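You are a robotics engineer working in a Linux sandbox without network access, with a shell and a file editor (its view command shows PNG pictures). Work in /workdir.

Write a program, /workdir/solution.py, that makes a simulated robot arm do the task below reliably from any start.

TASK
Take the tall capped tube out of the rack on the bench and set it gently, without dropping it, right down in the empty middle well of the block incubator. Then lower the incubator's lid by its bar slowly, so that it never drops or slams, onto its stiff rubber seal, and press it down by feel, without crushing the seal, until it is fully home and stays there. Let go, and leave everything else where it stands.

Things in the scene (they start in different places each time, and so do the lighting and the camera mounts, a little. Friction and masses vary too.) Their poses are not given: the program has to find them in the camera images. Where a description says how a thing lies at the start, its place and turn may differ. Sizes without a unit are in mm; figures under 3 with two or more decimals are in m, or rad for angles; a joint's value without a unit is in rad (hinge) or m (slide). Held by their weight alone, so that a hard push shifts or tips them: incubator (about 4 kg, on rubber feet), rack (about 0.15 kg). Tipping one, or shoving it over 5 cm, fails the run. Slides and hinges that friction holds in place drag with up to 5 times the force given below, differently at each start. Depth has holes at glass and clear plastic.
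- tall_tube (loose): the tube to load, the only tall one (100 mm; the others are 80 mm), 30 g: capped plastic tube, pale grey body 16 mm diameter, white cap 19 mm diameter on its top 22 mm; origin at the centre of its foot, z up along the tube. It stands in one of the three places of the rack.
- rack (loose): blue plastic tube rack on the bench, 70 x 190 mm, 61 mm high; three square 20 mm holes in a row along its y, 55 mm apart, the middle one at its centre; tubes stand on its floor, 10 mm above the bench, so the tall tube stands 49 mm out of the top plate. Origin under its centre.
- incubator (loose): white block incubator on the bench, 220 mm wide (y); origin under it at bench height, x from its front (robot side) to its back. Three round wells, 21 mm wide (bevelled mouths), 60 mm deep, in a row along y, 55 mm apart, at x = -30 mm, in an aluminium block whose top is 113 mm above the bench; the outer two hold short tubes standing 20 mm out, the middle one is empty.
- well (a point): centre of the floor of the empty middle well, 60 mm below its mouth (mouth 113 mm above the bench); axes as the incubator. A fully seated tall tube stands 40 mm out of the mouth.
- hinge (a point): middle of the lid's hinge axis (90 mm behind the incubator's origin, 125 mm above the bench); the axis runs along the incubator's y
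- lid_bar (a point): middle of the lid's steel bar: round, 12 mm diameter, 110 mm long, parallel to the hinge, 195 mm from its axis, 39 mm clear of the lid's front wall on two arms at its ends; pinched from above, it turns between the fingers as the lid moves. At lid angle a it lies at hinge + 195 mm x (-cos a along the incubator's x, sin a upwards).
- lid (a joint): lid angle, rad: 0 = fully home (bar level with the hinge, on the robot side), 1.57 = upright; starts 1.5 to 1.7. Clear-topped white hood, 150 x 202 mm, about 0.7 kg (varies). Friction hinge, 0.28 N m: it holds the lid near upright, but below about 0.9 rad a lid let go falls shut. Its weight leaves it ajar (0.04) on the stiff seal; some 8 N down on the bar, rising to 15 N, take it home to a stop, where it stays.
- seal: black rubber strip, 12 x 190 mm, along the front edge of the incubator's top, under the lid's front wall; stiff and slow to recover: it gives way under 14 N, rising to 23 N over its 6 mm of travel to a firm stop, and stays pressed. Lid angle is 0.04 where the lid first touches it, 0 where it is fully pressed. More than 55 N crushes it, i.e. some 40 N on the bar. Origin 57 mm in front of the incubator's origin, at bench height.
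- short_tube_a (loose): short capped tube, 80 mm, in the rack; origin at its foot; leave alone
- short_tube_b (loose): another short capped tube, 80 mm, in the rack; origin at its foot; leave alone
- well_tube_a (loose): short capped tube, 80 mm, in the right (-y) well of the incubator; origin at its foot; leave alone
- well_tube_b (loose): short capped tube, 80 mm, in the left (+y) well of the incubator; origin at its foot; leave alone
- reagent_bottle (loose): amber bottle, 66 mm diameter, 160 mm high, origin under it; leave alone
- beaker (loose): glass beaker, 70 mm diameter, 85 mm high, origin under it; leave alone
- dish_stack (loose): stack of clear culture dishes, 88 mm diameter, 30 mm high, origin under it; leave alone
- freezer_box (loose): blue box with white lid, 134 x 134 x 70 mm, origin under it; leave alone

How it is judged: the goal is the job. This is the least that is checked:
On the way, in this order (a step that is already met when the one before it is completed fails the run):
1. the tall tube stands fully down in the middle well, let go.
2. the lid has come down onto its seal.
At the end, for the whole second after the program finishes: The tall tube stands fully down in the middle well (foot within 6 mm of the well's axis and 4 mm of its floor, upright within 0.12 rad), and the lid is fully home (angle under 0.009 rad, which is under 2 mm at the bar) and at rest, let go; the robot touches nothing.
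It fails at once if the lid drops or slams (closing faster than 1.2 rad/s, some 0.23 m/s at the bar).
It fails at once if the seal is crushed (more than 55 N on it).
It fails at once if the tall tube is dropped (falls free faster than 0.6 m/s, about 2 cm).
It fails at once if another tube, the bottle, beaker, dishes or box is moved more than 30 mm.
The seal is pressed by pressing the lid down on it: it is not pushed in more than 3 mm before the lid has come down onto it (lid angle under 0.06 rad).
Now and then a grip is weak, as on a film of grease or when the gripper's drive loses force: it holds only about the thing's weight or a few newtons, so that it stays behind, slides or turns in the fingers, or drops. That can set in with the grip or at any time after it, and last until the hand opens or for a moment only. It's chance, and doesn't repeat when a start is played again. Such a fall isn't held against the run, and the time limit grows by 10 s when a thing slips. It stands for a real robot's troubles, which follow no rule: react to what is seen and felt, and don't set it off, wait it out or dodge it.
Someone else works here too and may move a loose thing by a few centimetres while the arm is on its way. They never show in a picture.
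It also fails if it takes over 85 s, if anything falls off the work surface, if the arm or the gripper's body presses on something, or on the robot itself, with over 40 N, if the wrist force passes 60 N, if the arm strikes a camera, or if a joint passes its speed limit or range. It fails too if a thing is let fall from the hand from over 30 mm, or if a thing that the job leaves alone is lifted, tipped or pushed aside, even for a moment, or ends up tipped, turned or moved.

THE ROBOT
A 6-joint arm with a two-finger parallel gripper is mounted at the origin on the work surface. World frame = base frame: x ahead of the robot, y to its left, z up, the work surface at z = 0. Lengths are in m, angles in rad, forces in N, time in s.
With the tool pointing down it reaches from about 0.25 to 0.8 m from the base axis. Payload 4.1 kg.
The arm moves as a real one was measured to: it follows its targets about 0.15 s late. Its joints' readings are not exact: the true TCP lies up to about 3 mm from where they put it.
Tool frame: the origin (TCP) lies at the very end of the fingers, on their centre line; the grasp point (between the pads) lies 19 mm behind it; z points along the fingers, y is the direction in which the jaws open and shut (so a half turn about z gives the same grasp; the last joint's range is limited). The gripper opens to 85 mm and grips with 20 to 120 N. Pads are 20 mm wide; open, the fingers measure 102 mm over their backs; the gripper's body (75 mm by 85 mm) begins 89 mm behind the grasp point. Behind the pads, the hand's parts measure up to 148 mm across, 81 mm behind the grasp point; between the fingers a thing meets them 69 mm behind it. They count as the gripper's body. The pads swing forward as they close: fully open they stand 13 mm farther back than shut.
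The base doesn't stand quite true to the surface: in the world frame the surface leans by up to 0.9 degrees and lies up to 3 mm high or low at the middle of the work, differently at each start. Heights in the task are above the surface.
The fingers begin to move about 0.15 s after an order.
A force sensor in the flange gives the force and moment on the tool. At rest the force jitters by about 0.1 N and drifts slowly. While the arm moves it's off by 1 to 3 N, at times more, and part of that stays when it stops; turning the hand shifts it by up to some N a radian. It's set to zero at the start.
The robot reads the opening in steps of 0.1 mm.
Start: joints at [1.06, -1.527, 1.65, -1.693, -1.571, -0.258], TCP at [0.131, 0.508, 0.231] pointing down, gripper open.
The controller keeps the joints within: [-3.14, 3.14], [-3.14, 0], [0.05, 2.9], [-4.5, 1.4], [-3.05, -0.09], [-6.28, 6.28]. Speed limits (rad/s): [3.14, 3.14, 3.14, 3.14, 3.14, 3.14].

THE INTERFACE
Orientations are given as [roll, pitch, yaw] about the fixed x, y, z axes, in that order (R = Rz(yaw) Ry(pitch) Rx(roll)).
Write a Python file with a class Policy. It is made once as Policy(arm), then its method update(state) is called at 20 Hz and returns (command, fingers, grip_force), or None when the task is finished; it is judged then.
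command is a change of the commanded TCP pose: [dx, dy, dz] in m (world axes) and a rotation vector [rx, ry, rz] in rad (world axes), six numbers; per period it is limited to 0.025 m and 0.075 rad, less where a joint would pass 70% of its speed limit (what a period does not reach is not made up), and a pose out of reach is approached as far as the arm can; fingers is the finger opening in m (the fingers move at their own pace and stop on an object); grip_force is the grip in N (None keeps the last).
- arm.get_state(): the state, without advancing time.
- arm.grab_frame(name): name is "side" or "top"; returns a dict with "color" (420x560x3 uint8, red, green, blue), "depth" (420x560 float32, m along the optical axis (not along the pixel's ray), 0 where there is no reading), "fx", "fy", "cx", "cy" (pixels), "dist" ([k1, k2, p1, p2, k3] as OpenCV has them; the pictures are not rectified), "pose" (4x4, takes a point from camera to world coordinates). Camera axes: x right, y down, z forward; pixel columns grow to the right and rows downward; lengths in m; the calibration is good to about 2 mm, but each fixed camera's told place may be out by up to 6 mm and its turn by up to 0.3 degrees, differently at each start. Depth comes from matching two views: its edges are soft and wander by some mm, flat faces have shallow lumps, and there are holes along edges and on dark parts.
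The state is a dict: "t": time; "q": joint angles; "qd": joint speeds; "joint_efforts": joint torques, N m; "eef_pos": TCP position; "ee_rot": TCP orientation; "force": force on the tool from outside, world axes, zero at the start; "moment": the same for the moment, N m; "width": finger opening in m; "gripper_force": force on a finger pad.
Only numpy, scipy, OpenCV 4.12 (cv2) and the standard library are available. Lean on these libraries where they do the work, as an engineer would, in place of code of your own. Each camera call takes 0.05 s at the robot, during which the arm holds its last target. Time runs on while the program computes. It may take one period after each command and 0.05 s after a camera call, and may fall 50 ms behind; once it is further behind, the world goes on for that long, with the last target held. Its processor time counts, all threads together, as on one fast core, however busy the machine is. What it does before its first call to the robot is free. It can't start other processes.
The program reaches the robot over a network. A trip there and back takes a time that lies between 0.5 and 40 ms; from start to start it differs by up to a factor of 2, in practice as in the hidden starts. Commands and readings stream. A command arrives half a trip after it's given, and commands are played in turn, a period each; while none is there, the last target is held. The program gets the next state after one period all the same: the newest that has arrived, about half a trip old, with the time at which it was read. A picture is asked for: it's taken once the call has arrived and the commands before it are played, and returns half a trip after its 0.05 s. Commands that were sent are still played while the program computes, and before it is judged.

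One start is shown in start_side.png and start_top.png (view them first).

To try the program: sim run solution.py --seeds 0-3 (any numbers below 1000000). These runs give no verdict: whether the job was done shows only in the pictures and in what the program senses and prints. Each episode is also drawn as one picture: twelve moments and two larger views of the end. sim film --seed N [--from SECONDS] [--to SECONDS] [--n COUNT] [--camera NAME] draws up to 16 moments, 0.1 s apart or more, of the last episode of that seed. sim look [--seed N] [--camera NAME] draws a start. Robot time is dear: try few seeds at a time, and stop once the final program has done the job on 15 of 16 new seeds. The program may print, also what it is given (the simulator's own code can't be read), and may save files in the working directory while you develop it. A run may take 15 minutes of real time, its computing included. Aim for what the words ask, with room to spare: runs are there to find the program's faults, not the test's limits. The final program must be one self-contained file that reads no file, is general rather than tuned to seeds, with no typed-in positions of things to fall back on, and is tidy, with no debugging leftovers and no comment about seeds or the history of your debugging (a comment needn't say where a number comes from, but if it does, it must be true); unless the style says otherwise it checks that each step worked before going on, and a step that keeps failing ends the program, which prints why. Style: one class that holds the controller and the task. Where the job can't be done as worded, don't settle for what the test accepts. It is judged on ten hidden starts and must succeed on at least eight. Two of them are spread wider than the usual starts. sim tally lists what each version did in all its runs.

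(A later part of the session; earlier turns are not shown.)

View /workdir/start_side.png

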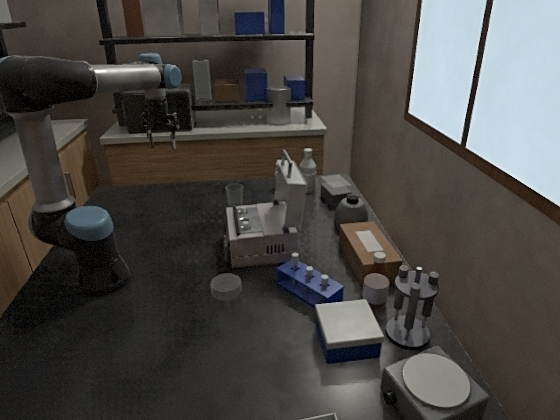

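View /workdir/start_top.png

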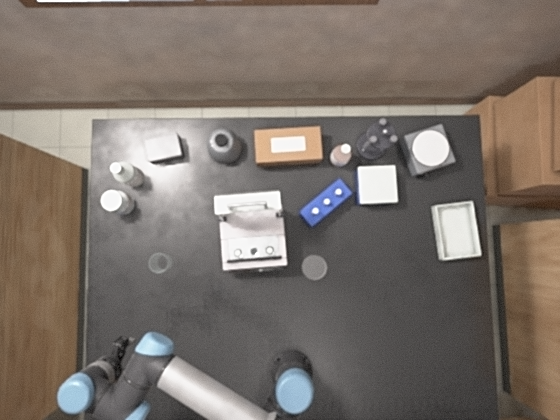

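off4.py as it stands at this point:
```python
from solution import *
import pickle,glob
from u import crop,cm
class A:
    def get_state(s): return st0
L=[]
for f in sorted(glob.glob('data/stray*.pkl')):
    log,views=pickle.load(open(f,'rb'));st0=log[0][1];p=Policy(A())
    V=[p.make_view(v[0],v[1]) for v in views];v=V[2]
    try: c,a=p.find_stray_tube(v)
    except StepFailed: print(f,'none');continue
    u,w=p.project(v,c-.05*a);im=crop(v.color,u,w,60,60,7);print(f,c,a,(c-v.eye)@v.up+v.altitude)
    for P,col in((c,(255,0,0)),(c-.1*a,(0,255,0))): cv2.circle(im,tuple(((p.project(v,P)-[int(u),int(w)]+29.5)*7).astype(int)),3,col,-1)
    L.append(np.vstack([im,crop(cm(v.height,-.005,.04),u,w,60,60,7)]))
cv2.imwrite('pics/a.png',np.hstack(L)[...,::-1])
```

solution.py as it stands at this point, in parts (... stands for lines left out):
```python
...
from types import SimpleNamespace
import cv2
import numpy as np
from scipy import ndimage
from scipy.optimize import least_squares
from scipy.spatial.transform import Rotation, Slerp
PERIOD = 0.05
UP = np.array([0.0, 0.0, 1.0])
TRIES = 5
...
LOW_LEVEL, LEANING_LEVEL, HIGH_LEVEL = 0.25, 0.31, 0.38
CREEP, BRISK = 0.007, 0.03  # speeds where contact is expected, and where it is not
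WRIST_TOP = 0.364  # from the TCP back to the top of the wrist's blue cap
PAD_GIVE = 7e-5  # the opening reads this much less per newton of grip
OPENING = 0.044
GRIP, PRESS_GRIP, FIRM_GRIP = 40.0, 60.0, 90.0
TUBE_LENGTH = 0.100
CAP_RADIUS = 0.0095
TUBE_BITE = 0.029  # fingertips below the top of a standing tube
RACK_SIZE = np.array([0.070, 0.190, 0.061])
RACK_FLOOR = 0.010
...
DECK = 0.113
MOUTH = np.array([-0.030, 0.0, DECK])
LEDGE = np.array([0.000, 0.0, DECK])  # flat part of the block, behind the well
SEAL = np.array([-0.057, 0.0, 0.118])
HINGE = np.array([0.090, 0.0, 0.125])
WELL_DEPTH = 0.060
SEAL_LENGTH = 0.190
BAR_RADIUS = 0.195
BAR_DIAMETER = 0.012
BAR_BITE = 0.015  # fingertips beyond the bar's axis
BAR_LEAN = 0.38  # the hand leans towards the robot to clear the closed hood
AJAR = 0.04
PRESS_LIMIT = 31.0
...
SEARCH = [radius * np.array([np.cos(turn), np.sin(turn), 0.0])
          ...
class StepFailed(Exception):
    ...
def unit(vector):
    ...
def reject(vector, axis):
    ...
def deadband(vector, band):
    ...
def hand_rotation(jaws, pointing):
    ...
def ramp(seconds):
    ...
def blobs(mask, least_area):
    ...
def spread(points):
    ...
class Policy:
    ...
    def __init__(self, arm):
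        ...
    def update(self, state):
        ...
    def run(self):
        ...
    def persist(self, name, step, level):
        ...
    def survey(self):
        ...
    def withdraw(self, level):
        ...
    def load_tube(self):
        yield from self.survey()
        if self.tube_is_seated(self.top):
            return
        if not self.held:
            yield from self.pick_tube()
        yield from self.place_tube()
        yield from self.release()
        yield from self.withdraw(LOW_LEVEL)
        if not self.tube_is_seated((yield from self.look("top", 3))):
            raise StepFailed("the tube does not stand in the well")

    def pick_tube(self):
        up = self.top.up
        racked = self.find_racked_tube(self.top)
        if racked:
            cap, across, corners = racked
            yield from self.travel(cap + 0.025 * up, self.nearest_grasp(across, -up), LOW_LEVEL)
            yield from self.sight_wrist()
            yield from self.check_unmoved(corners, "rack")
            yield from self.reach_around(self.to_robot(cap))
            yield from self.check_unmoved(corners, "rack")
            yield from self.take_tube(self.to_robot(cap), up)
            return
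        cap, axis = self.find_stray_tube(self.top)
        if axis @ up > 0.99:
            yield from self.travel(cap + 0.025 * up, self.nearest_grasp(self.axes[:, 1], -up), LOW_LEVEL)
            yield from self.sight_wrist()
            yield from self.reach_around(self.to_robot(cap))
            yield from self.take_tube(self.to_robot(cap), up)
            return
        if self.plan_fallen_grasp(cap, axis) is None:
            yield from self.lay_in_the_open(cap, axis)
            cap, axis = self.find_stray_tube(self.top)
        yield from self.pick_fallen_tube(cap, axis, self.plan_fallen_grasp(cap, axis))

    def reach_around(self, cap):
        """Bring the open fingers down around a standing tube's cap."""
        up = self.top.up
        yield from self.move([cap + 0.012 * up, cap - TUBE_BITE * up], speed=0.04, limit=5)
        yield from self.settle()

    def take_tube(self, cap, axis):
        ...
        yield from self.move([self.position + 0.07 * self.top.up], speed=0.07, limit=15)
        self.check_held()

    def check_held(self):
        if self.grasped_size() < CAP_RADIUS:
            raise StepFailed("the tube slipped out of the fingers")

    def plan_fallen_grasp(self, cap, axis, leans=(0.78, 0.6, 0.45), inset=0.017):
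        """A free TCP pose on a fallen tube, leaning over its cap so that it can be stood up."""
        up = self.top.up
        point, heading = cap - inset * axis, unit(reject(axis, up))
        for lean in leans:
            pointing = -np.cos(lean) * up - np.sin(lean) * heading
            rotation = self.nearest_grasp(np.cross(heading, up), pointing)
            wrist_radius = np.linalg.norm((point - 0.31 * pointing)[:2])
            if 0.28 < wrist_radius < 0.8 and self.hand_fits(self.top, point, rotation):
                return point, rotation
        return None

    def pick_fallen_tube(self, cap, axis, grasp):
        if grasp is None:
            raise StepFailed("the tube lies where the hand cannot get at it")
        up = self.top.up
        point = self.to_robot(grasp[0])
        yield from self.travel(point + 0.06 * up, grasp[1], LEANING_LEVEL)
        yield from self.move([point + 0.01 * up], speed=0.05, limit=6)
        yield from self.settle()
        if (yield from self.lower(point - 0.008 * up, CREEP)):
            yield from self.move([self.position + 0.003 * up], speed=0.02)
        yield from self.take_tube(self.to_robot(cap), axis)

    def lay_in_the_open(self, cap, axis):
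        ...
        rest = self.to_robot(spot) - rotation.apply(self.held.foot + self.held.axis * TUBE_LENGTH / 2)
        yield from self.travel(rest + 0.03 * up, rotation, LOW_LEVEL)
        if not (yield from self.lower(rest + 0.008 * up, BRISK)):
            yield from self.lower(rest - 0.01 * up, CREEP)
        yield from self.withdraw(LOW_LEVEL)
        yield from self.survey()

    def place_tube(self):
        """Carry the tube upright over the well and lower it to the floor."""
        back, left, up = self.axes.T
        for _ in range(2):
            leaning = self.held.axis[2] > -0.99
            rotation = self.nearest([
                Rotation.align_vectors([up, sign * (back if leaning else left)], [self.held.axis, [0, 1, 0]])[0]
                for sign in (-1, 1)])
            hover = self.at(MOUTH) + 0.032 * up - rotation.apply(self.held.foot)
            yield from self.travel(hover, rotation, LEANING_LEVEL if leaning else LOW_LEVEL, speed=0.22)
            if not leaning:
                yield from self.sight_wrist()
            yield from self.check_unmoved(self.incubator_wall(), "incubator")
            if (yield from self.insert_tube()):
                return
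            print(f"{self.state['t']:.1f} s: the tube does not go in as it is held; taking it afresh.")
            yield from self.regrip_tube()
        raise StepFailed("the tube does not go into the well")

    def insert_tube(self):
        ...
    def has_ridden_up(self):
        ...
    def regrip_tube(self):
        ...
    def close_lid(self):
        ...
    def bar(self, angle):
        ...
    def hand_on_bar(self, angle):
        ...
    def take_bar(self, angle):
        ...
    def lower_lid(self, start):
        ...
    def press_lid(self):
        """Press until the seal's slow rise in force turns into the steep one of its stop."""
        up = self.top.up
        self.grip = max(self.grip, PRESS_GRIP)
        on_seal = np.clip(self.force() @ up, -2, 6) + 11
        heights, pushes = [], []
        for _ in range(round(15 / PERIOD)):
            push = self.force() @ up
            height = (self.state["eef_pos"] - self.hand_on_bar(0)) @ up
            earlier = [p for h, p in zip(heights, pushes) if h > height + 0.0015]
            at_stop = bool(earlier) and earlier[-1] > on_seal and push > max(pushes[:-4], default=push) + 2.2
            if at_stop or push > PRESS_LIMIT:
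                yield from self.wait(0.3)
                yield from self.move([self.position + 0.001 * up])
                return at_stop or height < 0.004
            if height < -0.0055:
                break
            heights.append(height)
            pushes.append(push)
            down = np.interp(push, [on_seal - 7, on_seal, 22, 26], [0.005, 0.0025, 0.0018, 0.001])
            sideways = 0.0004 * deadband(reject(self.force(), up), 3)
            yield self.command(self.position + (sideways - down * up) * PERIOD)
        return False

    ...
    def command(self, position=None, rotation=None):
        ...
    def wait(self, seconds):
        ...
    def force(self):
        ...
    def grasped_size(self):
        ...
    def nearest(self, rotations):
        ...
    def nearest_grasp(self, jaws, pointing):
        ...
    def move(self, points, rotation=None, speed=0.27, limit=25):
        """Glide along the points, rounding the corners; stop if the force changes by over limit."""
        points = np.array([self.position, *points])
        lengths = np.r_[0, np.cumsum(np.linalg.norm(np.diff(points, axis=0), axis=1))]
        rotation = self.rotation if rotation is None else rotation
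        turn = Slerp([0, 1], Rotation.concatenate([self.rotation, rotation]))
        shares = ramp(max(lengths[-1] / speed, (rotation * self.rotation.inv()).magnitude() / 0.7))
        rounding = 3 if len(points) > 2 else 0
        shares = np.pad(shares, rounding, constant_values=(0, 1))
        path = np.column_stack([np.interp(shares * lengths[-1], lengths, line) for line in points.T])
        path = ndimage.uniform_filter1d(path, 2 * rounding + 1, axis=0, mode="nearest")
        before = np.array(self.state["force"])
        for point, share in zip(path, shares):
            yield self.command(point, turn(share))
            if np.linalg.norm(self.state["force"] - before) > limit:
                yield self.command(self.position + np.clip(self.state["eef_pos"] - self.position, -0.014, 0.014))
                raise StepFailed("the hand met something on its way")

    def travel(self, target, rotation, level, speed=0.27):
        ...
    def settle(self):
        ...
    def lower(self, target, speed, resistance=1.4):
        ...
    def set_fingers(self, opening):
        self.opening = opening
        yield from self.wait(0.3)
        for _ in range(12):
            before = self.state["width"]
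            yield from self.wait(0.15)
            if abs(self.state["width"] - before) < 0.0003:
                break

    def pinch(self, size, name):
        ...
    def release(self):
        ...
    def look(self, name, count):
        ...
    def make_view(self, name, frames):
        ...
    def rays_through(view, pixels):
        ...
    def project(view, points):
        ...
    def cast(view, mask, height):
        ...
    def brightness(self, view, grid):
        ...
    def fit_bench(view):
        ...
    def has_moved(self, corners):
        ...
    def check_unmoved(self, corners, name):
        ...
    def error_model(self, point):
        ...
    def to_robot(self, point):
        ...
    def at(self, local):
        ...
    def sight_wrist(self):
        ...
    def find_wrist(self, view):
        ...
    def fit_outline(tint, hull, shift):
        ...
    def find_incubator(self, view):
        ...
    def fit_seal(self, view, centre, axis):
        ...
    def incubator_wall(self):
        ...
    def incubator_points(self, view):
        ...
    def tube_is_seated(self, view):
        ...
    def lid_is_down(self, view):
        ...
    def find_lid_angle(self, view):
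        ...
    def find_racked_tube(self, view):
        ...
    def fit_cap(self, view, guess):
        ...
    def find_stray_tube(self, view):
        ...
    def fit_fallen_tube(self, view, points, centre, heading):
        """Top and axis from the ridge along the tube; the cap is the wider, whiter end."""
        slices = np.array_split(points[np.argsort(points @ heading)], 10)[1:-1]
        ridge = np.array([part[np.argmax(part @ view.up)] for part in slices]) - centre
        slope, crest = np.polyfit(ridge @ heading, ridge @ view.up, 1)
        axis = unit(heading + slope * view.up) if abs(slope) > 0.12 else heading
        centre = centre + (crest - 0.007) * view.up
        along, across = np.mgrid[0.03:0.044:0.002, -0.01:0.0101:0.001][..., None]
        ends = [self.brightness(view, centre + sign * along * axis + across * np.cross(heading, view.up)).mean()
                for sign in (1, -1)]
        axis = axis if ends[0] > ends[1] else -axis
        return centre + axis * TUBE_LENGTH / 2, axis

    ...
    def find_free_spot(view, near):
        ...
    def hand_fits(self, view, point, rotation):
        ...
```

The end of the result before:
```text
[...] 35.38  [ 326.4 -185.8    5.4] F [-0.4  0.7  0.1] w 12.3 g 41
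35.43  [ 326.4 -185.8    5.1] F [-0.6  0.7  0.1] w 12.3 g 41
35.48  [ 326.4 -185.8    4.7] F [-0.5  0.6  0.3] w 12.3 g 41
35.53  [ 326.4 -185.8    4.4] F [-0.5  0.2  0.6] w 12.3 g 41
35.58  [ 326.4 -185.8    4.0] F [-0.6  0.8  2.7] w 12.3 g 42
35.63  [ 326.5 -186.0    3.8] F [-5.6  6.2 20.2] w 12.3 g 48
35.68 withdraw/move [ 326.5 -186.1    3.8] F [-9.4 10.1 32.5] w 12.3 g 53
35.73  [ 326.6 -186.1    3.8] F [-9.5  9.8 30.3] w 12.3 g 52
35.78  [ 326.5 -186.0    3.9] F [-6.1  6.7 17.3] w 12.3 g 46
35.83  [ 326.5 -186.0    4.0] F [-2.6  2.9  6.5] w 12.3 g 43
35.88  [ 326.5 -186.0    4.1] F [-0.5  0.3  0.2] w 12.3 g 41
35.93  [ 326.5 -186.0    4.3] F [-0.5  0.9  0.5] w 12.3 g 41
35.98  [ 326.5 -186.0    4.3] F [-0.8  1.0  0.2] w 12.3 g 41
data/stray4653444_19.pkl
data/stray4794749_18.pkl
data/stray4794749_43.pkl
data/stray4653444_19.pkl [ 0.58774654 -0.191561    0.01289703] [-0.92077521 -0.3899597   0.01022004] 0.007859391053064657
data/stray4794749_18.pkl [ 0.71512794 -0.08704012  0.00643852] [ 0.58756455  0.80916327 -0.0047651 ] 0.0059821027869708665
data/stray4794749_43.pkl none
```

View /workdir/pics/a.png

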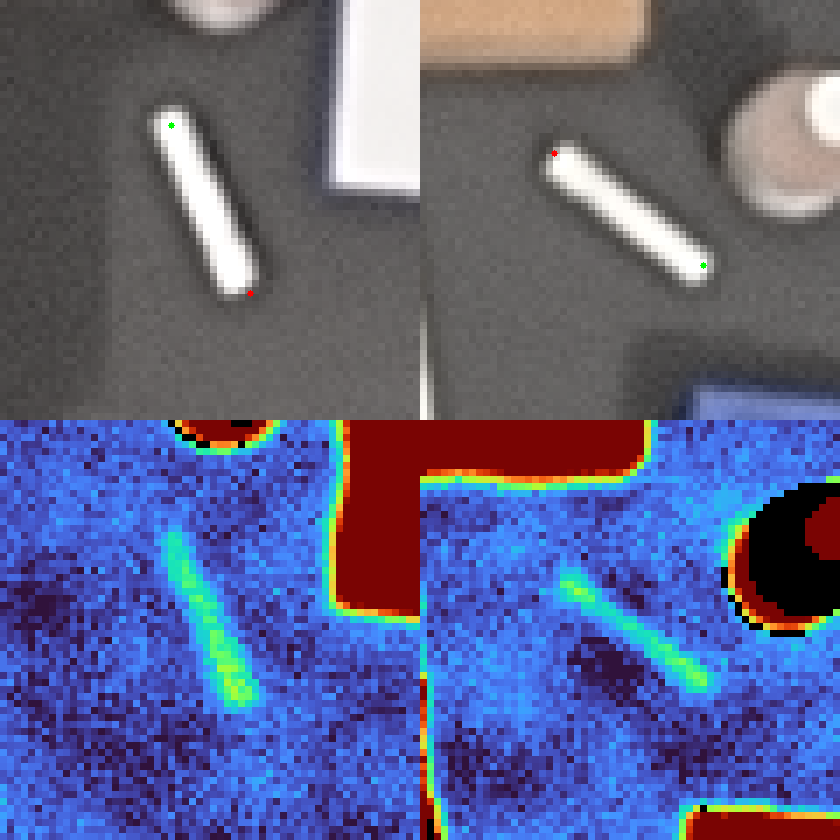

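```bash
cd /workdir; cat > ed4.py <<'E'
s=open('solution.py').read()
def rep(a,b):
    global s
    assert s.count(a)==1,a
    s=s.replace(a,b)
def between(a,b,new):
    global s
    i=s.index(a);j=s.index(b,i);s=s[:i]+new+s[j:]
rep('''            yield from self.pick_tube()
''','''            yield from self.pick_tube()
        if not self.held_for_insertion():
            yield from self.retake_in_the_open()
        if not self.held_for_insertion():
            raise StepFailed("the tube is not held by its cap")
''')
between('        if self.plan_fallen_grasp(cap, axis) is None:','    def reach_around','''        grasps = [self.plan_fallen_grasp(cap, axis)]
        if not grasps[0]:
            grasps = (self.plan_fallen_grasp(cap, axis, (0.0, 0.3, -0.3), inset) for inset in (0.05, 0.08, 0.011))
        yield from self.pick_fallen_tube(cap, axis, next(filter(None, grasps), None))

''')
rep('''    def plan_fallen_grasp(''','''    def held_for_insertion(self):
        """Whether the hand would clear the block with the tube upright in the well."""
        return self.held.axis[2] < -0.4 and -self.held.foot @ self.held.axis > WELL_DEPTH + 0.008

    def plan_fallen_grasp(''')
between('        if (yield from self.lower(point - 0.008 * up, CREEP)):','    def place_tube','''        if (yield from self.lower(point - 0.003 * up, CREEP * 0.7)):
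            yield from self.move([self.position + 0.003 * up], speed=0.02)
        yield from self.take_tube(self.to_robot(cap), axis)
        if np.linalg.norm(grasp[0] - cap) < 0.02 and self.held.size < 2 * CAP_RADIUS - 0.0023:
            # The end that was taken for the cap is the foot.
            self.held.foot, self.held.axis = self.held.foot + TUBE_LENGTH * self.held.axis, -self.held.axis

    def retake_in_the_open(self):
        """Lay the tube on a bare part of the bench and take it again with a leaning hand."""
        up = self.top.up
        axis = self.rotation.apply(self.held.axis)
        spot = self.find_free_spot(self.top, self.position) + CAP_RADIUS * up
        for yaw in (0.0, 0.8, -0.8, 1.6, -1.6, 2.4, -2.4):
            heading = Rotation.from_rotvec(yaw * up).apply(unit(reject(axis, up)))
            cap = spot + heading * TUBE_LENGTH / 2
            if self.plan_fallen_grasp(cap, heading, leans=(0.78,)):
                break
        rotation = Rotation.align_vectors([heading, up], [axis, up], weights=[np.inf, 1])[0] * self.rotation
        rest = self.to_robot(spot) - rotation.apply(self.held.foot + self.held.axis * TUBE_LENGTH / 2)
        yield from self.travel(rest + 0.02 * up, rotation, LOW_LEVEL)
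        if not (yield from self.lower(rest + 0.008 * up, BRISK)):
            yield from self.lower(rest - 0.008 * up, CREEP)
        yield from self.release()
        yield from self.move([self.position + 0.03 * up], speed=0.08)
        yield from self.pick_fallen_tube(cap, heading, self.plan_fallen_grasp(cap, heading))

''')
rep("yield from self.move([point + 0.01 * up], speed=0.05, limit=6)","yield from self.move([point + 0.007 * up], speed=0.05, limit=6)")
rep('''            if np.linalg.norm(self.state["force"] - before) > limit:''','''            if min(np.linalg.norm(self.state["force"] - before), np.linalg.norm(self.force())) > limit:''')
rep("stop if the force changes by over limit","stop if the force grows by over limit")
between('        centre = centre + (crest - 0.007)','        axis = axis if ends[0]','''        centre = centre + (crest - 0.005) * view.up
        sideways = np.cross(heading, view.up)
        # Where it stands out against its background, colour places it better than depth.
        along, across = np.mgrid[-0.065:0.0651:0.001, -0.018:0.0181:0.0005][..., None]
        grid = centre + along * axis + across * sideways
        gain = self.brightness(view, grid) - self.brightness(self.first_views["top"], grid)
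        for blob in blobs(gain > max(gain.max() / 2, 15), 2400):
            centre, axis = spread(grid[blob])[:2]
        along, across = np.mgrid[0.031:0.044:0.002, -0.014:0.0141:0.001][..., None]
        ends = [self.brightness(view, centre + sign * along * axis + across * sideways).mean() for sign in (1, -1)]
''')
rep('''                yield from self.sight_wrist()
            yield from self.check_unmoved(self.incubator_wall(), "incubator")
''','''                yield from self.sight_wrist()
            self.check_held()
            yield from self.check_unmoved(self.incubator_wall(), "incubator")
''')
open('solution.py','w').write(s)
E
python3 ed4.py && python3 off4.py && cat solution.py tail.py hack2.py > dev.py && sim run dev.py --seeds 9
```

```text
data/stray4653444_19.pkl [ 0.59046564 -0.18632214  0.0148416 ] [-0.93443813 -0.35598155  0.01012496] 0.009859391053064659
data/stray4794749_18.pkl [ 0.71271094 -0.08689859  0.00845133] [ 0.59810197  0.80140559 -0.00480675] 0.007982102786970646
data/stray4794749_43.pkl none
seed 9: ran (83.06 s, 0.05 s of it while the program computed)
  peaks (forces smoothed over 0.04 s; joint_speed as a share of its limit): {'wrist_N': 28.16, 'joint_speed': 0.52}
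  printed:
    drop at 10.8917
     11.1 weak ['travel', 'move']
    13.3 s, loading the tube: the tube slipped out of the fingers.
     stray [ 0.5905 -0.1863  0.0149] [-0.9344 -0.3562  0.0101]
     34.2 touch [ 0.3 -0.4  7.4] [-3.4  2.6 19.2]
     49.5 touch [-0.1  0.2 10.4] [-0.6  0.7  5.6]
     54.8 touch [-2.8  3.2  9.7] [-0.6  0.5  6.8]
     press True [-2.  -1.  -0.9] peak 28.1
    Done: the tube is in the well and the lid is home.
    key 4653444 0.78/0.78 0.63/0.63 0.98/0.98 0.97/0.97 0.97/0.97 0.98/0.98 0.98/0.98 0.98/0.98
seed 9 drawn, picture: /workdir/pics/film_28_9.png
1 run
```

```bash
cd /workdir; python3 - <<'E'
s=open('solution.py').read()
a='''                yield from self.wait(0.3)
                yield from self.move([self.position + 0.001 * up])
'''
assert s.count(a)==1
if 'Pressed the lid' not in s:
    s=s.replace(a,'''                print(f"Pressed the lid to {'its stop' if at_stop else 'the force limit'} with {push:.0f} N.")
'''+a)
open('solution.py','w').write(s)
E
awk 'length>120' solution.py; sed -n 95,335p solution.py; sim run solution.py --seeds 100-103
```

```text
    return points.mean(axis=0), axes[:, 2], *np.sqrt(12 * np.abs(variances[:0:-1]))


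class Policy:
    """The task is written as generators that yield one command per period."""

    def __init__(self, arm):
        self.arm = arm
        self.state = arm.get_state()
        self.position = self.home = np.array(self.state["eef_pos"])
        self.rotation = self.home_rotation = Rotation.from_euler("xyz", self.state["ee_rot"])
        self.opening, self.grip = OPENING, GRIP
        self.force_zero = np.zeros(3)
        self.gripping = False
        self.held = None  # the tube's foot and axis in the tool frame, while it is in the hand
        self.first_views = {}
        self.top = self.side = None  # the views of the last survey
        self.origin = self.axes = None  # of the incubator, in scene coordinates
        self.sightings = []
        self.correction = np.zeros(6)  # shift and turn of the top camera
        self.steps = self.run()

    def update(self, state):
        self.state = state
        if self.gripping and state["gripper_force"] < 0.6 * GRIP:
            self.grip = FIRM_GRIP
        return next(self.steps, None)

    # ---- The task ----

    def run(self):
        try:
            yield from self.persist("loading the tube", self.load_tube, LEANING_LEVEL)
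            yield from self.persist("closing the lid", self.close_lid, HIGH_LEVEL)
            print("Done: the tube is in the well and the lid is home.")
        except StepFailed as failure:
            print(f"Giving up: {failure}.")

    def persist(self, name, step, level):
        """Try a step; after a failure go home at the given level and start it afresh."""
        for _ in range(TRIES):
            try:
                return (yield from step())
            except StepFailed as failure:
                print(f"{self.state['t']:.1f} s, {name}: {failure}.")
            if np.linalg.norm(self.position - self.home) > 0.005:
                yield from self.withdraw(level)
        raise StepFailed(f"{name} failed {TRIES} times")

    def survey(self):
        """Look the bench over from the home pose."""
        lost = self.origin is None or (yield from self.has_moved(self.incubator_wall()))
        top = yield from self.look("top", 4)
        if lost:
            self.origin, self.axes = self.find_incubator(top)
        self.top, self.side = top, (yield from self.look("side", 2))

    def withdraw(self, level):
        """Back out and go home, keeping hold of nothing but the tube."""
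        if self.held and self.grasped_size() > CAP_RADIUS:
            clear = self.position + 0.04 * UP
        else:
            yield from self.release()
            clear = self.position - 0.04 * self.rotation.apply(UP)
        yield from self.move([clear, np.r_[clear[:2], max(clear[2], LOW_LEVEL - 0.03)]], speed=0.15)
        yield from self.travel(self.home, self.home_rotation, level)

    # ---- The tube ----

    def load_tube(self):
        yield from self.survey()
        if self.tube_is_seated(self.top):
            return
        if not self.held:
            yield from self.pick_tube()
        if not self.held_for_insertion():
            yield from self.retake_in_the_open()
        if not self.held_for_insertion():
            raise StepFailed("the tube is not held by its cap")
        yield from self.place_tube()
        yield from self.release()
        yield from self.withdraw(LOW_LEVEL)
        if not self.tube_is_seated((yield from self.look("top", 3))):
            raise StepFailed("the tube does not stand in the well")

    def pick_tube(self):
        up = self.top.up
        racked = self.find_racked_tube(self.top)
        if racked:
            cap, across, corners = racked
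            yield from self.travel(cap + 0.025 * up, self.nearest_grasp(across, -up), LOW_LEVEL)
            yield from self.sight_wrist()
            yield from self.check_unmoved(corners, "rack")
            yield from self.reach_around(self.to_robot(cap))
            yield from self.check_unmoved(corners, "rack")
            yield from self.take_tube(self.to_robot(cap), up)
            return
        cap, axis = self.find_stray_tube(self.top)
        if axis @ up > 0.99:
            yield from self.travel(cap + 0.025 * up, self.nearest_grasp(self.axes[:, 1], -up), LOW_LEVEL)
            yield from self.sight_wrist()
            yield from self.reach_around(self.to_robot(cap))
            yield from self.take_tube(self.to_robot(cap), up)
            return
        grasps = [self.plan_fallen_grasp(cap, axis)]
        if not grasps[0]:
            grasps = (self.plan_fallen_grasp(cap, axis, (0.0, 0.3, -0.3), inset) for inset in (0.05, 0.08, 0.011))
        yield from self.pick_fallen_tube(cap, axis, next(filter(None, grasps), None))

    def reach_around(self, cap):
        """Bring the open fingers down around a standing tube's cap."""
        up = self.top.up
        yield from self.move([cap + 0.012 * up, cap - TUBE_BITE * up], speed=0.04, limit=5)
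        yield from self.settle()

    def take_tube(self, cap, axis):
        """Close on the tube whose top and axis are given, and lift it clear."""
        yield from self.pinch(2 * CAP_RADIUS, "tube")
        to_tool = self.rotation.inv()
        self.held = SimpleNamespace(foot=to_tool.apply(cap - TUBE_LENGTH * axis - self.position),
                                    axis=to_tool.apply(axis), size=self.grasped_size())
        yield from self.move([self.position + 0.07 * self.top.up], speed=0.07, limit=15)
        self.check_held()

    def check_held(self):
        if self.grasped_size() < CAP_RADIUS:
            raise StepFailed("the tube slipped out of the fingers")

    def held_for_insertion(self):
        """Whether the hand would clear the block with the tube upright in the well."""
        return self.held.axis[2] < -0.4 and -self.held.foot @ self.held.axis > WELL_DEPTH + 0.008

    def plan_fallen_grasp(self, cap, axis, leans=(0.78, 0.6, 0.45), inset=0.017):
        """A free TCP pose on a fallen tube, leaning over its cap so that it can be stood up."""
        up = self.top.up
        point, heading = cap - inset * axis, unit(reject(axis, up))
        for lean in leans:
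            pointing = -np.cos(lean) * up - np.sin(lean) * heading
            rotation = self.nearest_grasp(np.cross(heading, up), pointing)
            wrist_radius = np.linalg.norm((point - 0.31 * pointing)[:2])
            if 0.28 < wrist_radius < 0.8 and self.hand_fits(self.top, point, rotation):
                return point, rotation
        return None

    def pick_fallen_tube(self, cap, axis, grasp):
        if grasp is None:
            raise StepFailed("the tube lies where the hand cannot get at it")
        up = self.top.up
        point = self.to_robot(grasp[0])
        yield from self.travel(point + 0.06 * up, grasp[1], LEANING_LEVEL)
        yield from self.move([point + 0.007 * up], speed=0.05, limit=6)
        yield from self.settle()
        if (yield from self.lower(point - 0.003 * up, CREEP * 0.7)):
            yield from self.move([self.position + 0.003 * up], speed=0.02)
        yield from self.take_tube(self.to_robot(cap), axis)
        if np.linalg.norm(grasp[0] - cap) < 0.02 and self.held.size < 2 * CAP_RADIUS - 0.0023:
            # The end that was taken for the cap is the foot.
            self.held.foot, self.held.axis = self.held.foot + TUBE_LENGTH * self.held.axis, -self.held.axis

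    def retake_in_the_open(self):
        """Lay the tube on a bare part of the bench and take it again with a leaning hand."""
        up = self.top.up
        axis = self.rotation.apply(self.held.axis)
        spot = self.find_free_spot(self.top, self.position) + CAP_RADIUS * up
        for yaw in (0.0, 0.8, -0.8, 1.6, -1.6, 2.4, -2.4):
            heading = Rotation.from_rotvec(yaw * up).apply(unit(reject(axis, up)))
            cap = spot + heading * TUBE_LENGTH / 2
            if self.plan_fallen_grasp(cap, heading, leans=(0.78,)):
                break
        rotation = Rotation.align_vectors([heading, up], [axis, up], weights=[np.inf, 1])[0] * self.rotation
        rest = self.to_robot(spot) - rotation.apply(self.held.foot + self.held.axis * TUBE_LENGTH / 2)
        yield from self.travel(rest + 0.02 * up, rotation, LOW_LEVEL)
        if not (yield from self.lower(rest + 0.008 * up, BRISK)):
            yield from self.lower(rest - 0.008 * up, CREEP)
        yield from self.release()
        yield from self.move([self.position + 0.03 * up], speed=0.08)
        yield from self.pick_fallen_tube(cap, heading, self.plan_fallen_grasp(cap, heading))

    def place_tube(self):
        """Carry the tube upright over the well and lower it to the floor."""
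        back, left, up = self.axes.T
        for _ in range(2):
            leaning = self.held.axis[2] > -0.99
            rotation = self.nearest([
                Rotation.align_vectors([up, sign * (back if leaning else left)], [self.held.axis, [0, 1, 0]])[0]
                for sign in (-1, 1)])
            hover = self.at(MOUTH) + 0.032 * up - rotation.apply(self.held.foot)
            yield from self.travel(hover, rotation, LEANING_LEVEL if leaning else LOW_LEVEL, speed=0.22)
            if not leaning:
                yield from self.sight_wrist()
            self.check_held()
            yield from self.check_unmoved(self.incubator_wall(), "incubator")
            if (yield from self.insert_tube()):
                return
            print(f"{self.state['t']:.1f} s: the tube does not go in as it is held; taking it afresh.")
            yield from self.regrip_tube()
        raise StepFailed("the tube does not go into the well")

    def insert_tube(self):
        """Feel for the mouth, then for the floor. False if the tube is badly held."""
        up = self.top.up
        entry = self.at(MOUTH) - self.rotation.apply(self.held.foot)
        seat = entry - WELL_DEPTH * up
        # A cap that has slid partly off the pads feels thinner; its foot then touches early.
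        margin = 0.009 if self.grasped_size() > self.held.size - 0.00025 else 0.028
        yield from self.move([self.position + reject(entry - self.position, up)], speed=0.03)
        yield from self.lower(entry + margin * up, BRISK)
        for count, spot in enumerate(SEARCH):
            if count == 1:
                pushed_x, pushed_y, _ = self.force()
                pattern = Rotation.from_euler("z", np.arctan2(pushed_y, pushed_x))
            if count:
                lifted = self.position + 0.002 * up
                yield self.command(lifted)
                if count == 1:
                    yield from self.check_unmoved(self.incubator_wall(), "incubator")
                yield from self.move([lifted + reject(entry + pattern.apply(spot) - lifted, up)], speed=0.02)
            if not (yield from self.lower(entry - 0.009 * up, CREEP)):
                break
            if (self.position - entry) @ up < -0.006:
                return False
        else:
            return False
        if (yield from self.lower(seat + margin * up, BRISK, resistance=2.5)):
            return (self.position - seat) @ up < 0.03 and not self.has_ridden_up()
        yield from self.lower(seat - 0.008 * up, CREEP)
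        return not self.has_ridden_up()

    def has_ridden_up(self):
        """Whether the pads have come off the cap onto the thinner body."""
        return self.grasped_size() < self.held.size - 0.0024

    def regrip_tube(self):
        """Stand the tube on the block, let go and take it again from straight above."""
        _, left, up = self.axes.T
        stand = self.at(LEDGE) - self.rotation.apply(self.held.foot)
        rise = max((self.position - stand) @ up, 0) + 0.006
        over = stand + rise * up
        yield from self.move([over + reject(self.position - over, up)], speed=0.05)
        yield from self.move([over], speed=0.05, limit=6)
        yield from self.settle()
seed 100: ran (47.59 s)
  peaks (forces smoothed over 0.04 s; joint_speed as a share of its limit): {'wrist_N': 26.99, 'joint_speed': 0.49}
  printed:
    Pressed the lid to its stop with 23 N.
    Done: the tube is in the well and the lid is home.
seed 101: ran (46.34 s)
  peaks (forces smoothed over 0.04 s; joint_speed as a share of its limit): {'wrist_N': 29.31, 'joint_speed': 0.53}
  printed:
    Pressed the lid to its stop with 26 N.
    Done: the tube is in the well and the lid is home.
seed 102: ran (47.47 s)
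  peaks (forces smoothed over 0.04 s; joint_speed as a share of its limit): {'wrist_N': 29.24, 'joint_speed': 0.51}
  printed:
    Pressed the lid to its stop with 25 N.
    Done: the tube is in the well and the lid is home.
seed 103: ran (47.05 s)
  peaks (forces smoothed over 0.04 s; joint_speed as a share of its limit): {'wrist_N': 28.24, 'joint_speed': 0.49}
  printed:
    Pressed the lid to its stop with 23 N.
    Done: the tube is in the well and the lid is home.
seed 100 drawn, picture: /workdir/pics/film_32_100.png
seed 101 drawn, picture: /workdir/pics/film_32_101.png
seed 102 drawn, picture: /workdir/pics/film_32_102.png
seed 103 drawn, picture: /workdir/pics/film_32_103.png
4 run
```

```bash
cd /workdir; sim run solution.py --seeds 104-109
```

View /workdir/pics/film_32_100.png

```text
seed 104: ran (46.96 s)
  peaks (forces smoothed over 0.04 s; joint_speed as a share of its limit): {'wrist_N': 29.53, 'joint_speed': 0.54}
  printed:
    Pressed the lid to its stop with 26 N.
    Done: the tube is in the well and the lid is home.
seed 105: ran (45.91 s)
  peaks (forces smoothed over 0.04 s; joint_speed as a share of its limit): {'wrist_N': 29.42, 'joint_speed': 0.42}
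  printed:
    Pressed the lid to its stop with 26 N.
    Done: the tube is in the well and the lid is home.
seed 106: ran (45.9 s)
  peaks (forces smoothed over 0.04 s; joint_speed as a share of its limit): {'wrist_N': 29.08, 'joint_speed': 0.49}
  printed:
    Pressed the lid to its stop with 26 N.
    Done: the tube is in the well and the lid is home.
seed 107: ran (47.93 s)
  peaks (forces smoothed over 0.04 s; joint_speed as a share of its limit): {'wrist_N': 29.03, 'joint_speed': 0.5}
  printed:
    Pressed the lid to its stop with 25 N.
    Done: the tube is in the well and the lid is home.
seed 108: ran (47.01 s)
  peaks (forces smoothed over 0.04 s; joint_speed as a share of its limit): {'wrist_N': 30.67, 'joint_speed': 0.58}
  printed:
    Pressed the lid to its stop with 26 N.
    Done: the tube is in the well and the lid is home.
seed 109: ran (46.23 s)
  peaks (forces smoothed over 0.04 s; joint_speed as a share of its limit): {'wrist_N': 28.5, 'joint_speed': 0.53}
  printed:
    Pressed the lid to its stop with 24 N.
    Done: the tube is in the well and the lid is home.
seed 104 drawn, picture: /workdir/pics/film_38_104.png
seed 105 drawn, picture: /workdir/pics/film_38_105.png
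seed 106 drawn, picture: /workdir/pics/film_38_106.png
seed 107 drawn, picture: /workdir/pics/film_38_107.png
seed 108 drawn, picture: /workdir/pics/film_38_108.png
seed 109 drawn, picture: /workdir/pics/film_38_109.png
6 run
```

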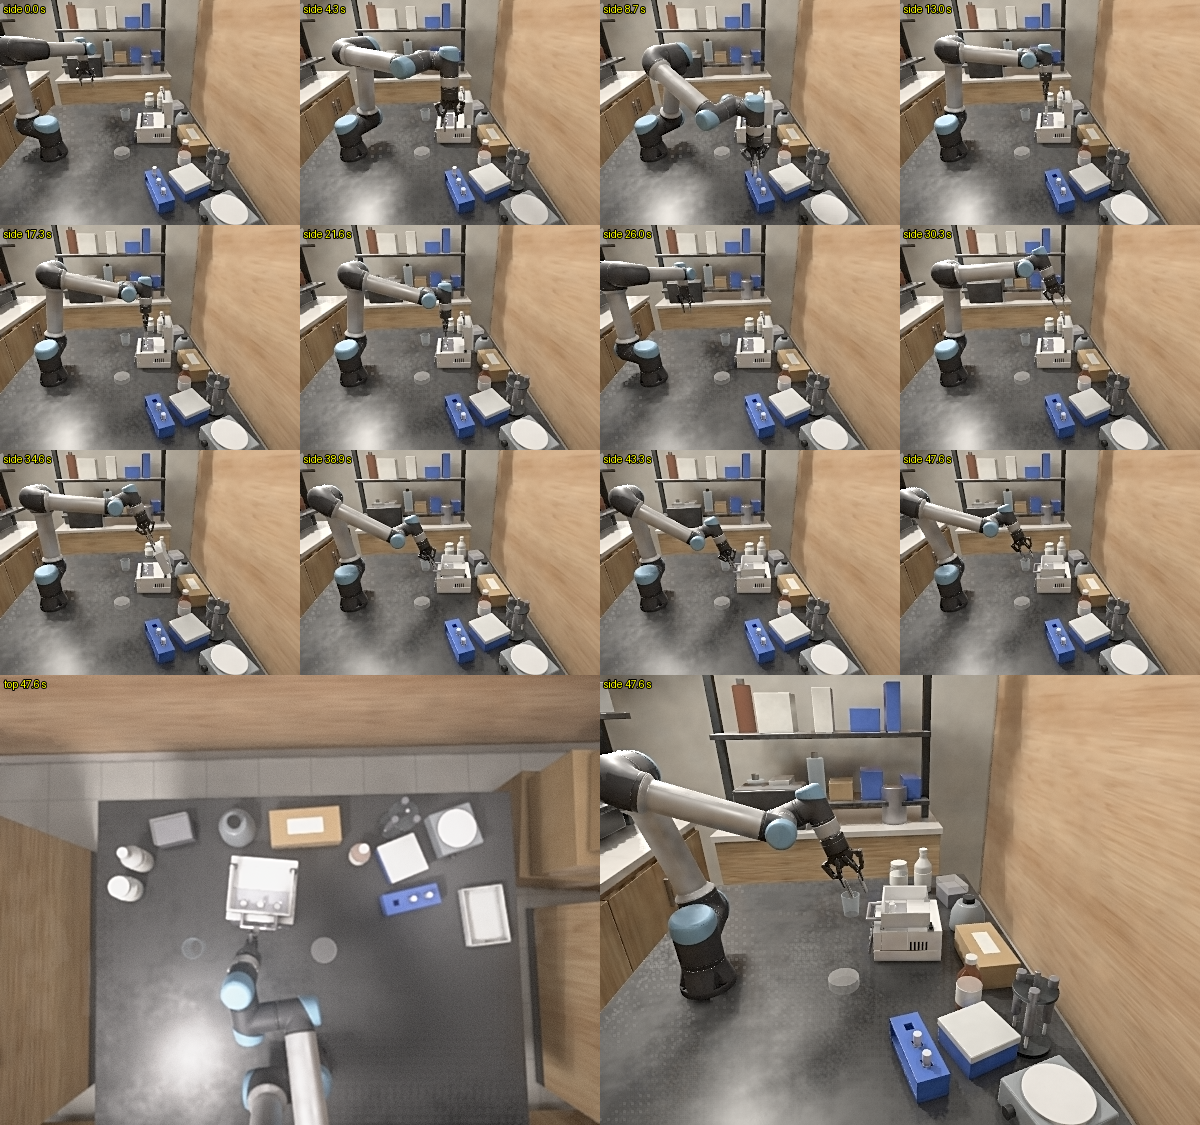

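```bash
cd /workdir; sim run solution.py --seeds 110-115
cat > hack4.py <<'E'
    def close_lid(s):
        yield from super().close_lid()
        yield from s.wait(2)
        yield from s.take_bar(0.0)
        s.grip=PRESS_GRIP; yield from s.wait(.4)
        z=s.state['eef_pos'][2]; rec=[]
        while s.force()[2]<26 and len(rec)<150:
            yield s.command(s.position+[0,0,-.00006]+.00002*deadband(reject(s.force(),UP),3)); rec.append(((z-s.state['eef_pos'][2])*1e3,s.force()[2]))
        print('re-press mm,N',np.round(rec[::6]+rec[-1:],1).tolist())
        yield from s.release()
        yield from s.move([s.position-.05*s.rotation.apply(UP)],speed=.08)
E
cat solution.py tail.py hack4.py > dev.py; sim run dev.py --seeds 2; sim tally | tail -6
python3 - <<'E'
import cv2,glob,numpy as np
L=[cv2.imread(glob.glob(f'/workdir/pics/film_*_{i}.png')[0])[800:1020,130:530] for i in range(100,116)]
cv2.imwrite('/workdir/pics/a.png',cv2.resize(np.vstack([np.hstack(L[i:i+4]) for i in range(0,16,4)]),None,fx=1.2,fy=1.2))
E
```

View /workdir/pics/a.png

```text
seed 110: ran (47.29 s)
  peaks (forces smoothed over 0.04 s; joint_speed as a share of its limit): {'wrist_N': 29.85, 'joint_speed': 0.53}
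  printed:
    Pressed the lid to its stop with 26 N.
    Done: the tube is in the well and the lid is home.
seed 111: ran (48.63 s)
  peaks (forces smoothed over 0.04 s; joint_speed as a share of its limit): {'wrist_N': 28.74, 'joint_speed': 0.54}
  printed:
    Pressed the lid to its stop with 24 N.
    Done: the tube is in the well and the lid is home.
seed 112: ran (51.31 s)
  peaks (forces smoothed over 0.04 s; joint_speed as a share of its limit): {'wrist_N': 28.81, 'joint_speed': 0.49}
  printed:
    Pressed the lid to its stop with 25 N.
    Done: the tube is in the well and the lid is home.
seed 113: ran (50.22 s)
  peaks (forces smoothed over 0.04 s; joint_speed as a share of its limit): {'wrist_N': 29.14, 'joint_speed': 0.45}
  printed:
    Pressed the lid to its stop with 24 N.
    Done: the tube is in the well and the lid is home.
seed 114: ran (45.23 s)
  peaks (forces smoothed over 0.04 s; joint_speed as a share of its limit): {'wrist_N': 29.02, 'joint_speed': 0.4}
  printed:
    Pressed the lid to its stop with 26 N.
    Done: the tube is in the well and the lid is home.
seed 115: ran (46.64 s)
  peaks (forces smoothed over 0.04 s; joint_speed as a share of its limit): {'wrist_N': 29.4, 'joint_speed': 0.52}
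  printed:
    Pressed the lid to its stop with 27 N.
    Done: the tube is in the well and the lid is home.
seed 110 drawn, picture: /workdir/pics/film_44_110.png
seed 111 drawn, picture: /workdir/pics/film_44_111.png
seed 112 drawn, picture: /workdir/pics/film_44_112.png
seed 113 drawn, picture: /workdir/pics/film_44_113.png
seed 114 drawn, picture: /workdir/pics/film_44_114.png
seed 115 drawn, picture: /workdir/pics/film_44_115.png
6 run
seed 2: ran (57.09 s)
  peaks (forces smoothed over 0.04 s; joint_speed as a share of its limit): {'wrist_N': 28.74, 'joint_speed': 0.45}
  printed:
     20.5 touch [0.  0.  8.4] [-0.4  0.3  3.8]
    Pressed the lid to its stop with 26 N.
     press True [-2.1 -0.4  2.2] peak 28.2
    re-press mm,N [[0.0, 11.0], [0.0, 1.3], [0.1, 5.0], [0.2, 10.7], [0.3, 12.2], [0.4, 14.5], [0.4, 17.1], [0.5, 18.9], [0.6, 21.5], [0.7, 23.9], [0.8, 26.0], [0.8, 26.0]]
    Done: the tube is in the well and the lid is home.
    key 4470258 0.79/0.79 0.55/0.55 0.99/0.99 0.99/0.99 0.99/0.99 0.99/0.99 0.95/0.95
seed 2 drawn, picture: /workdir/pics/film_45_2.png
1 run
version 7, dev.py: 3 runs, on seeds 0,6-7; peak wrist force 29 N, highest fall 154 mm, largest shift of a thing to be left alone 1 mm
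version 8, dev.py: 2 runs, on seeds 8-9; peak wrist force 36 N, highest fall 125 mm, largest shift of a thing to be left alone 2 mm
version 9, dev.py: 1 runs, on seeds 10; peak wrist force 27 N, highest fall 0 mm, largest shift of a thing to be left alone 1 mm
version 10, dev.py: 1 runs, on seeds 9; peak wrist force 28 N, highest fall 125 mm, largest shift of a thing to be left alone 2 mm
version 11, solution.py as it stands: 16 runs, on seeds 100-115; peak wrist force 31 N, highest fall 0 mm, largest shift of a thing to be left alone 0 mm
version 12, dev.py: 1 runs, on seeds 2; peak wrist force 29 N, highest fall 0 mm, largest shift of a thing to be left alone 0 mm
```

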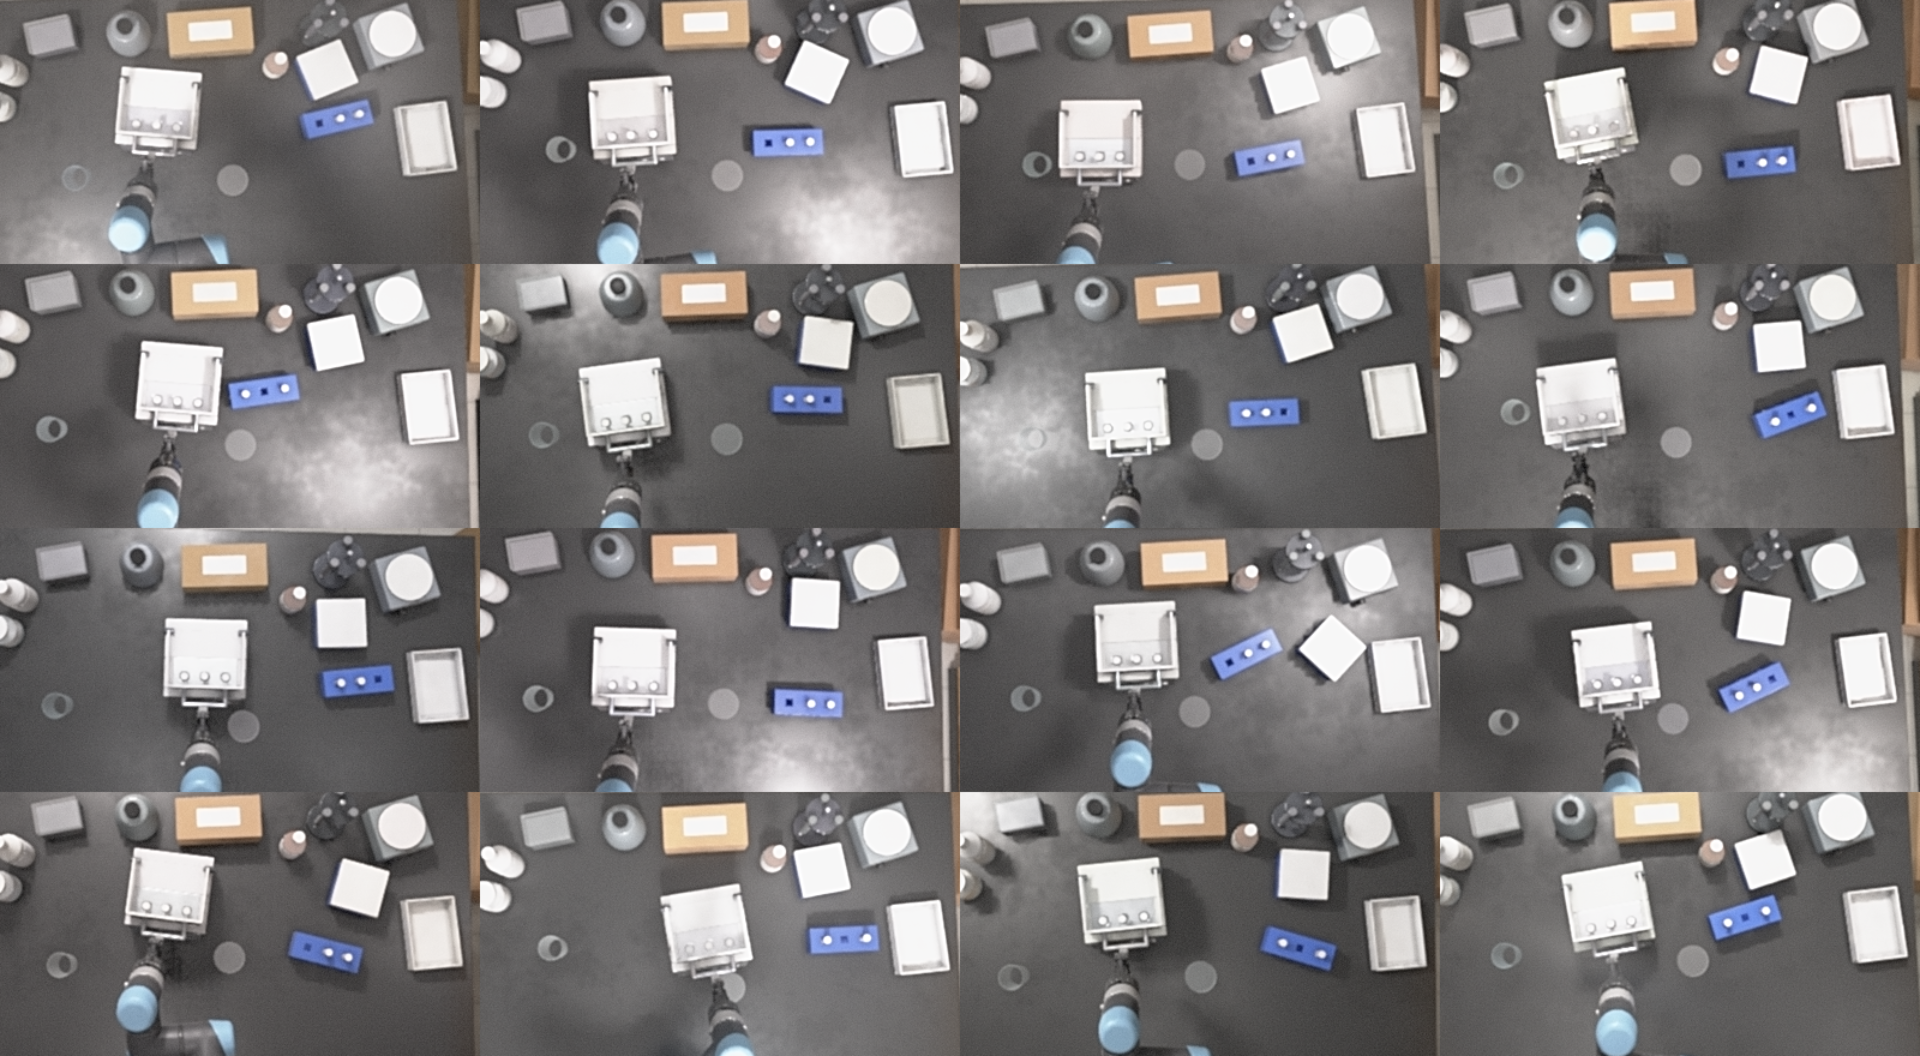

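```bash
cd /workdir; mkdir -p dev; for f in *.py *.txt; do [ "$f" != solution.py ] && mv "$f" dev/; done; rm -rf data __pycache__; grep -nE "print\(|open\(|seed|pickle|^import|^from|^class" solution.py; sim tally | grep "as it stands"; ls
```

```text
8:from types import SimpleNamespace
10:import cv2
11:import numpy as np
12:from scipy import ndimage
13:from scipy.optimize import least_squares
14:from scipy.spatial.transform import Rotation, Slerp
56:class StepFailed(Exception):
98:class Policy:
129:            print("Done: the tube is in the well and the lid is home.")
131:            print(f"Giving up: {failure}.")
139:                print(f"{self.state['t']:.1f} s, {name}: {failure}.")
171:            yield from self.retake_in_the_open()
254:    def retake_in_the_open(self):
289:            print(f"{self.state['t']:.1f} s: the tube does not go in as it is held; taking it afresh.")
362:            print(f"{self.state['t']:.1f} s: the lid's stop was not felt; taking the bar afresh.")
410:                print(f"Pressed the lid to {'its stop' if at_stop else 'the force limit'} with {push:.0f} N.")
version 11, solution.py as it stands: 16 runs, on seeds 100-115; peak wrist force 31 N, highest fall 0 mm, largest shift of a thing to be left alone 0 mm
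dev
pics
solution.py
start_side.png
start_top.png
```

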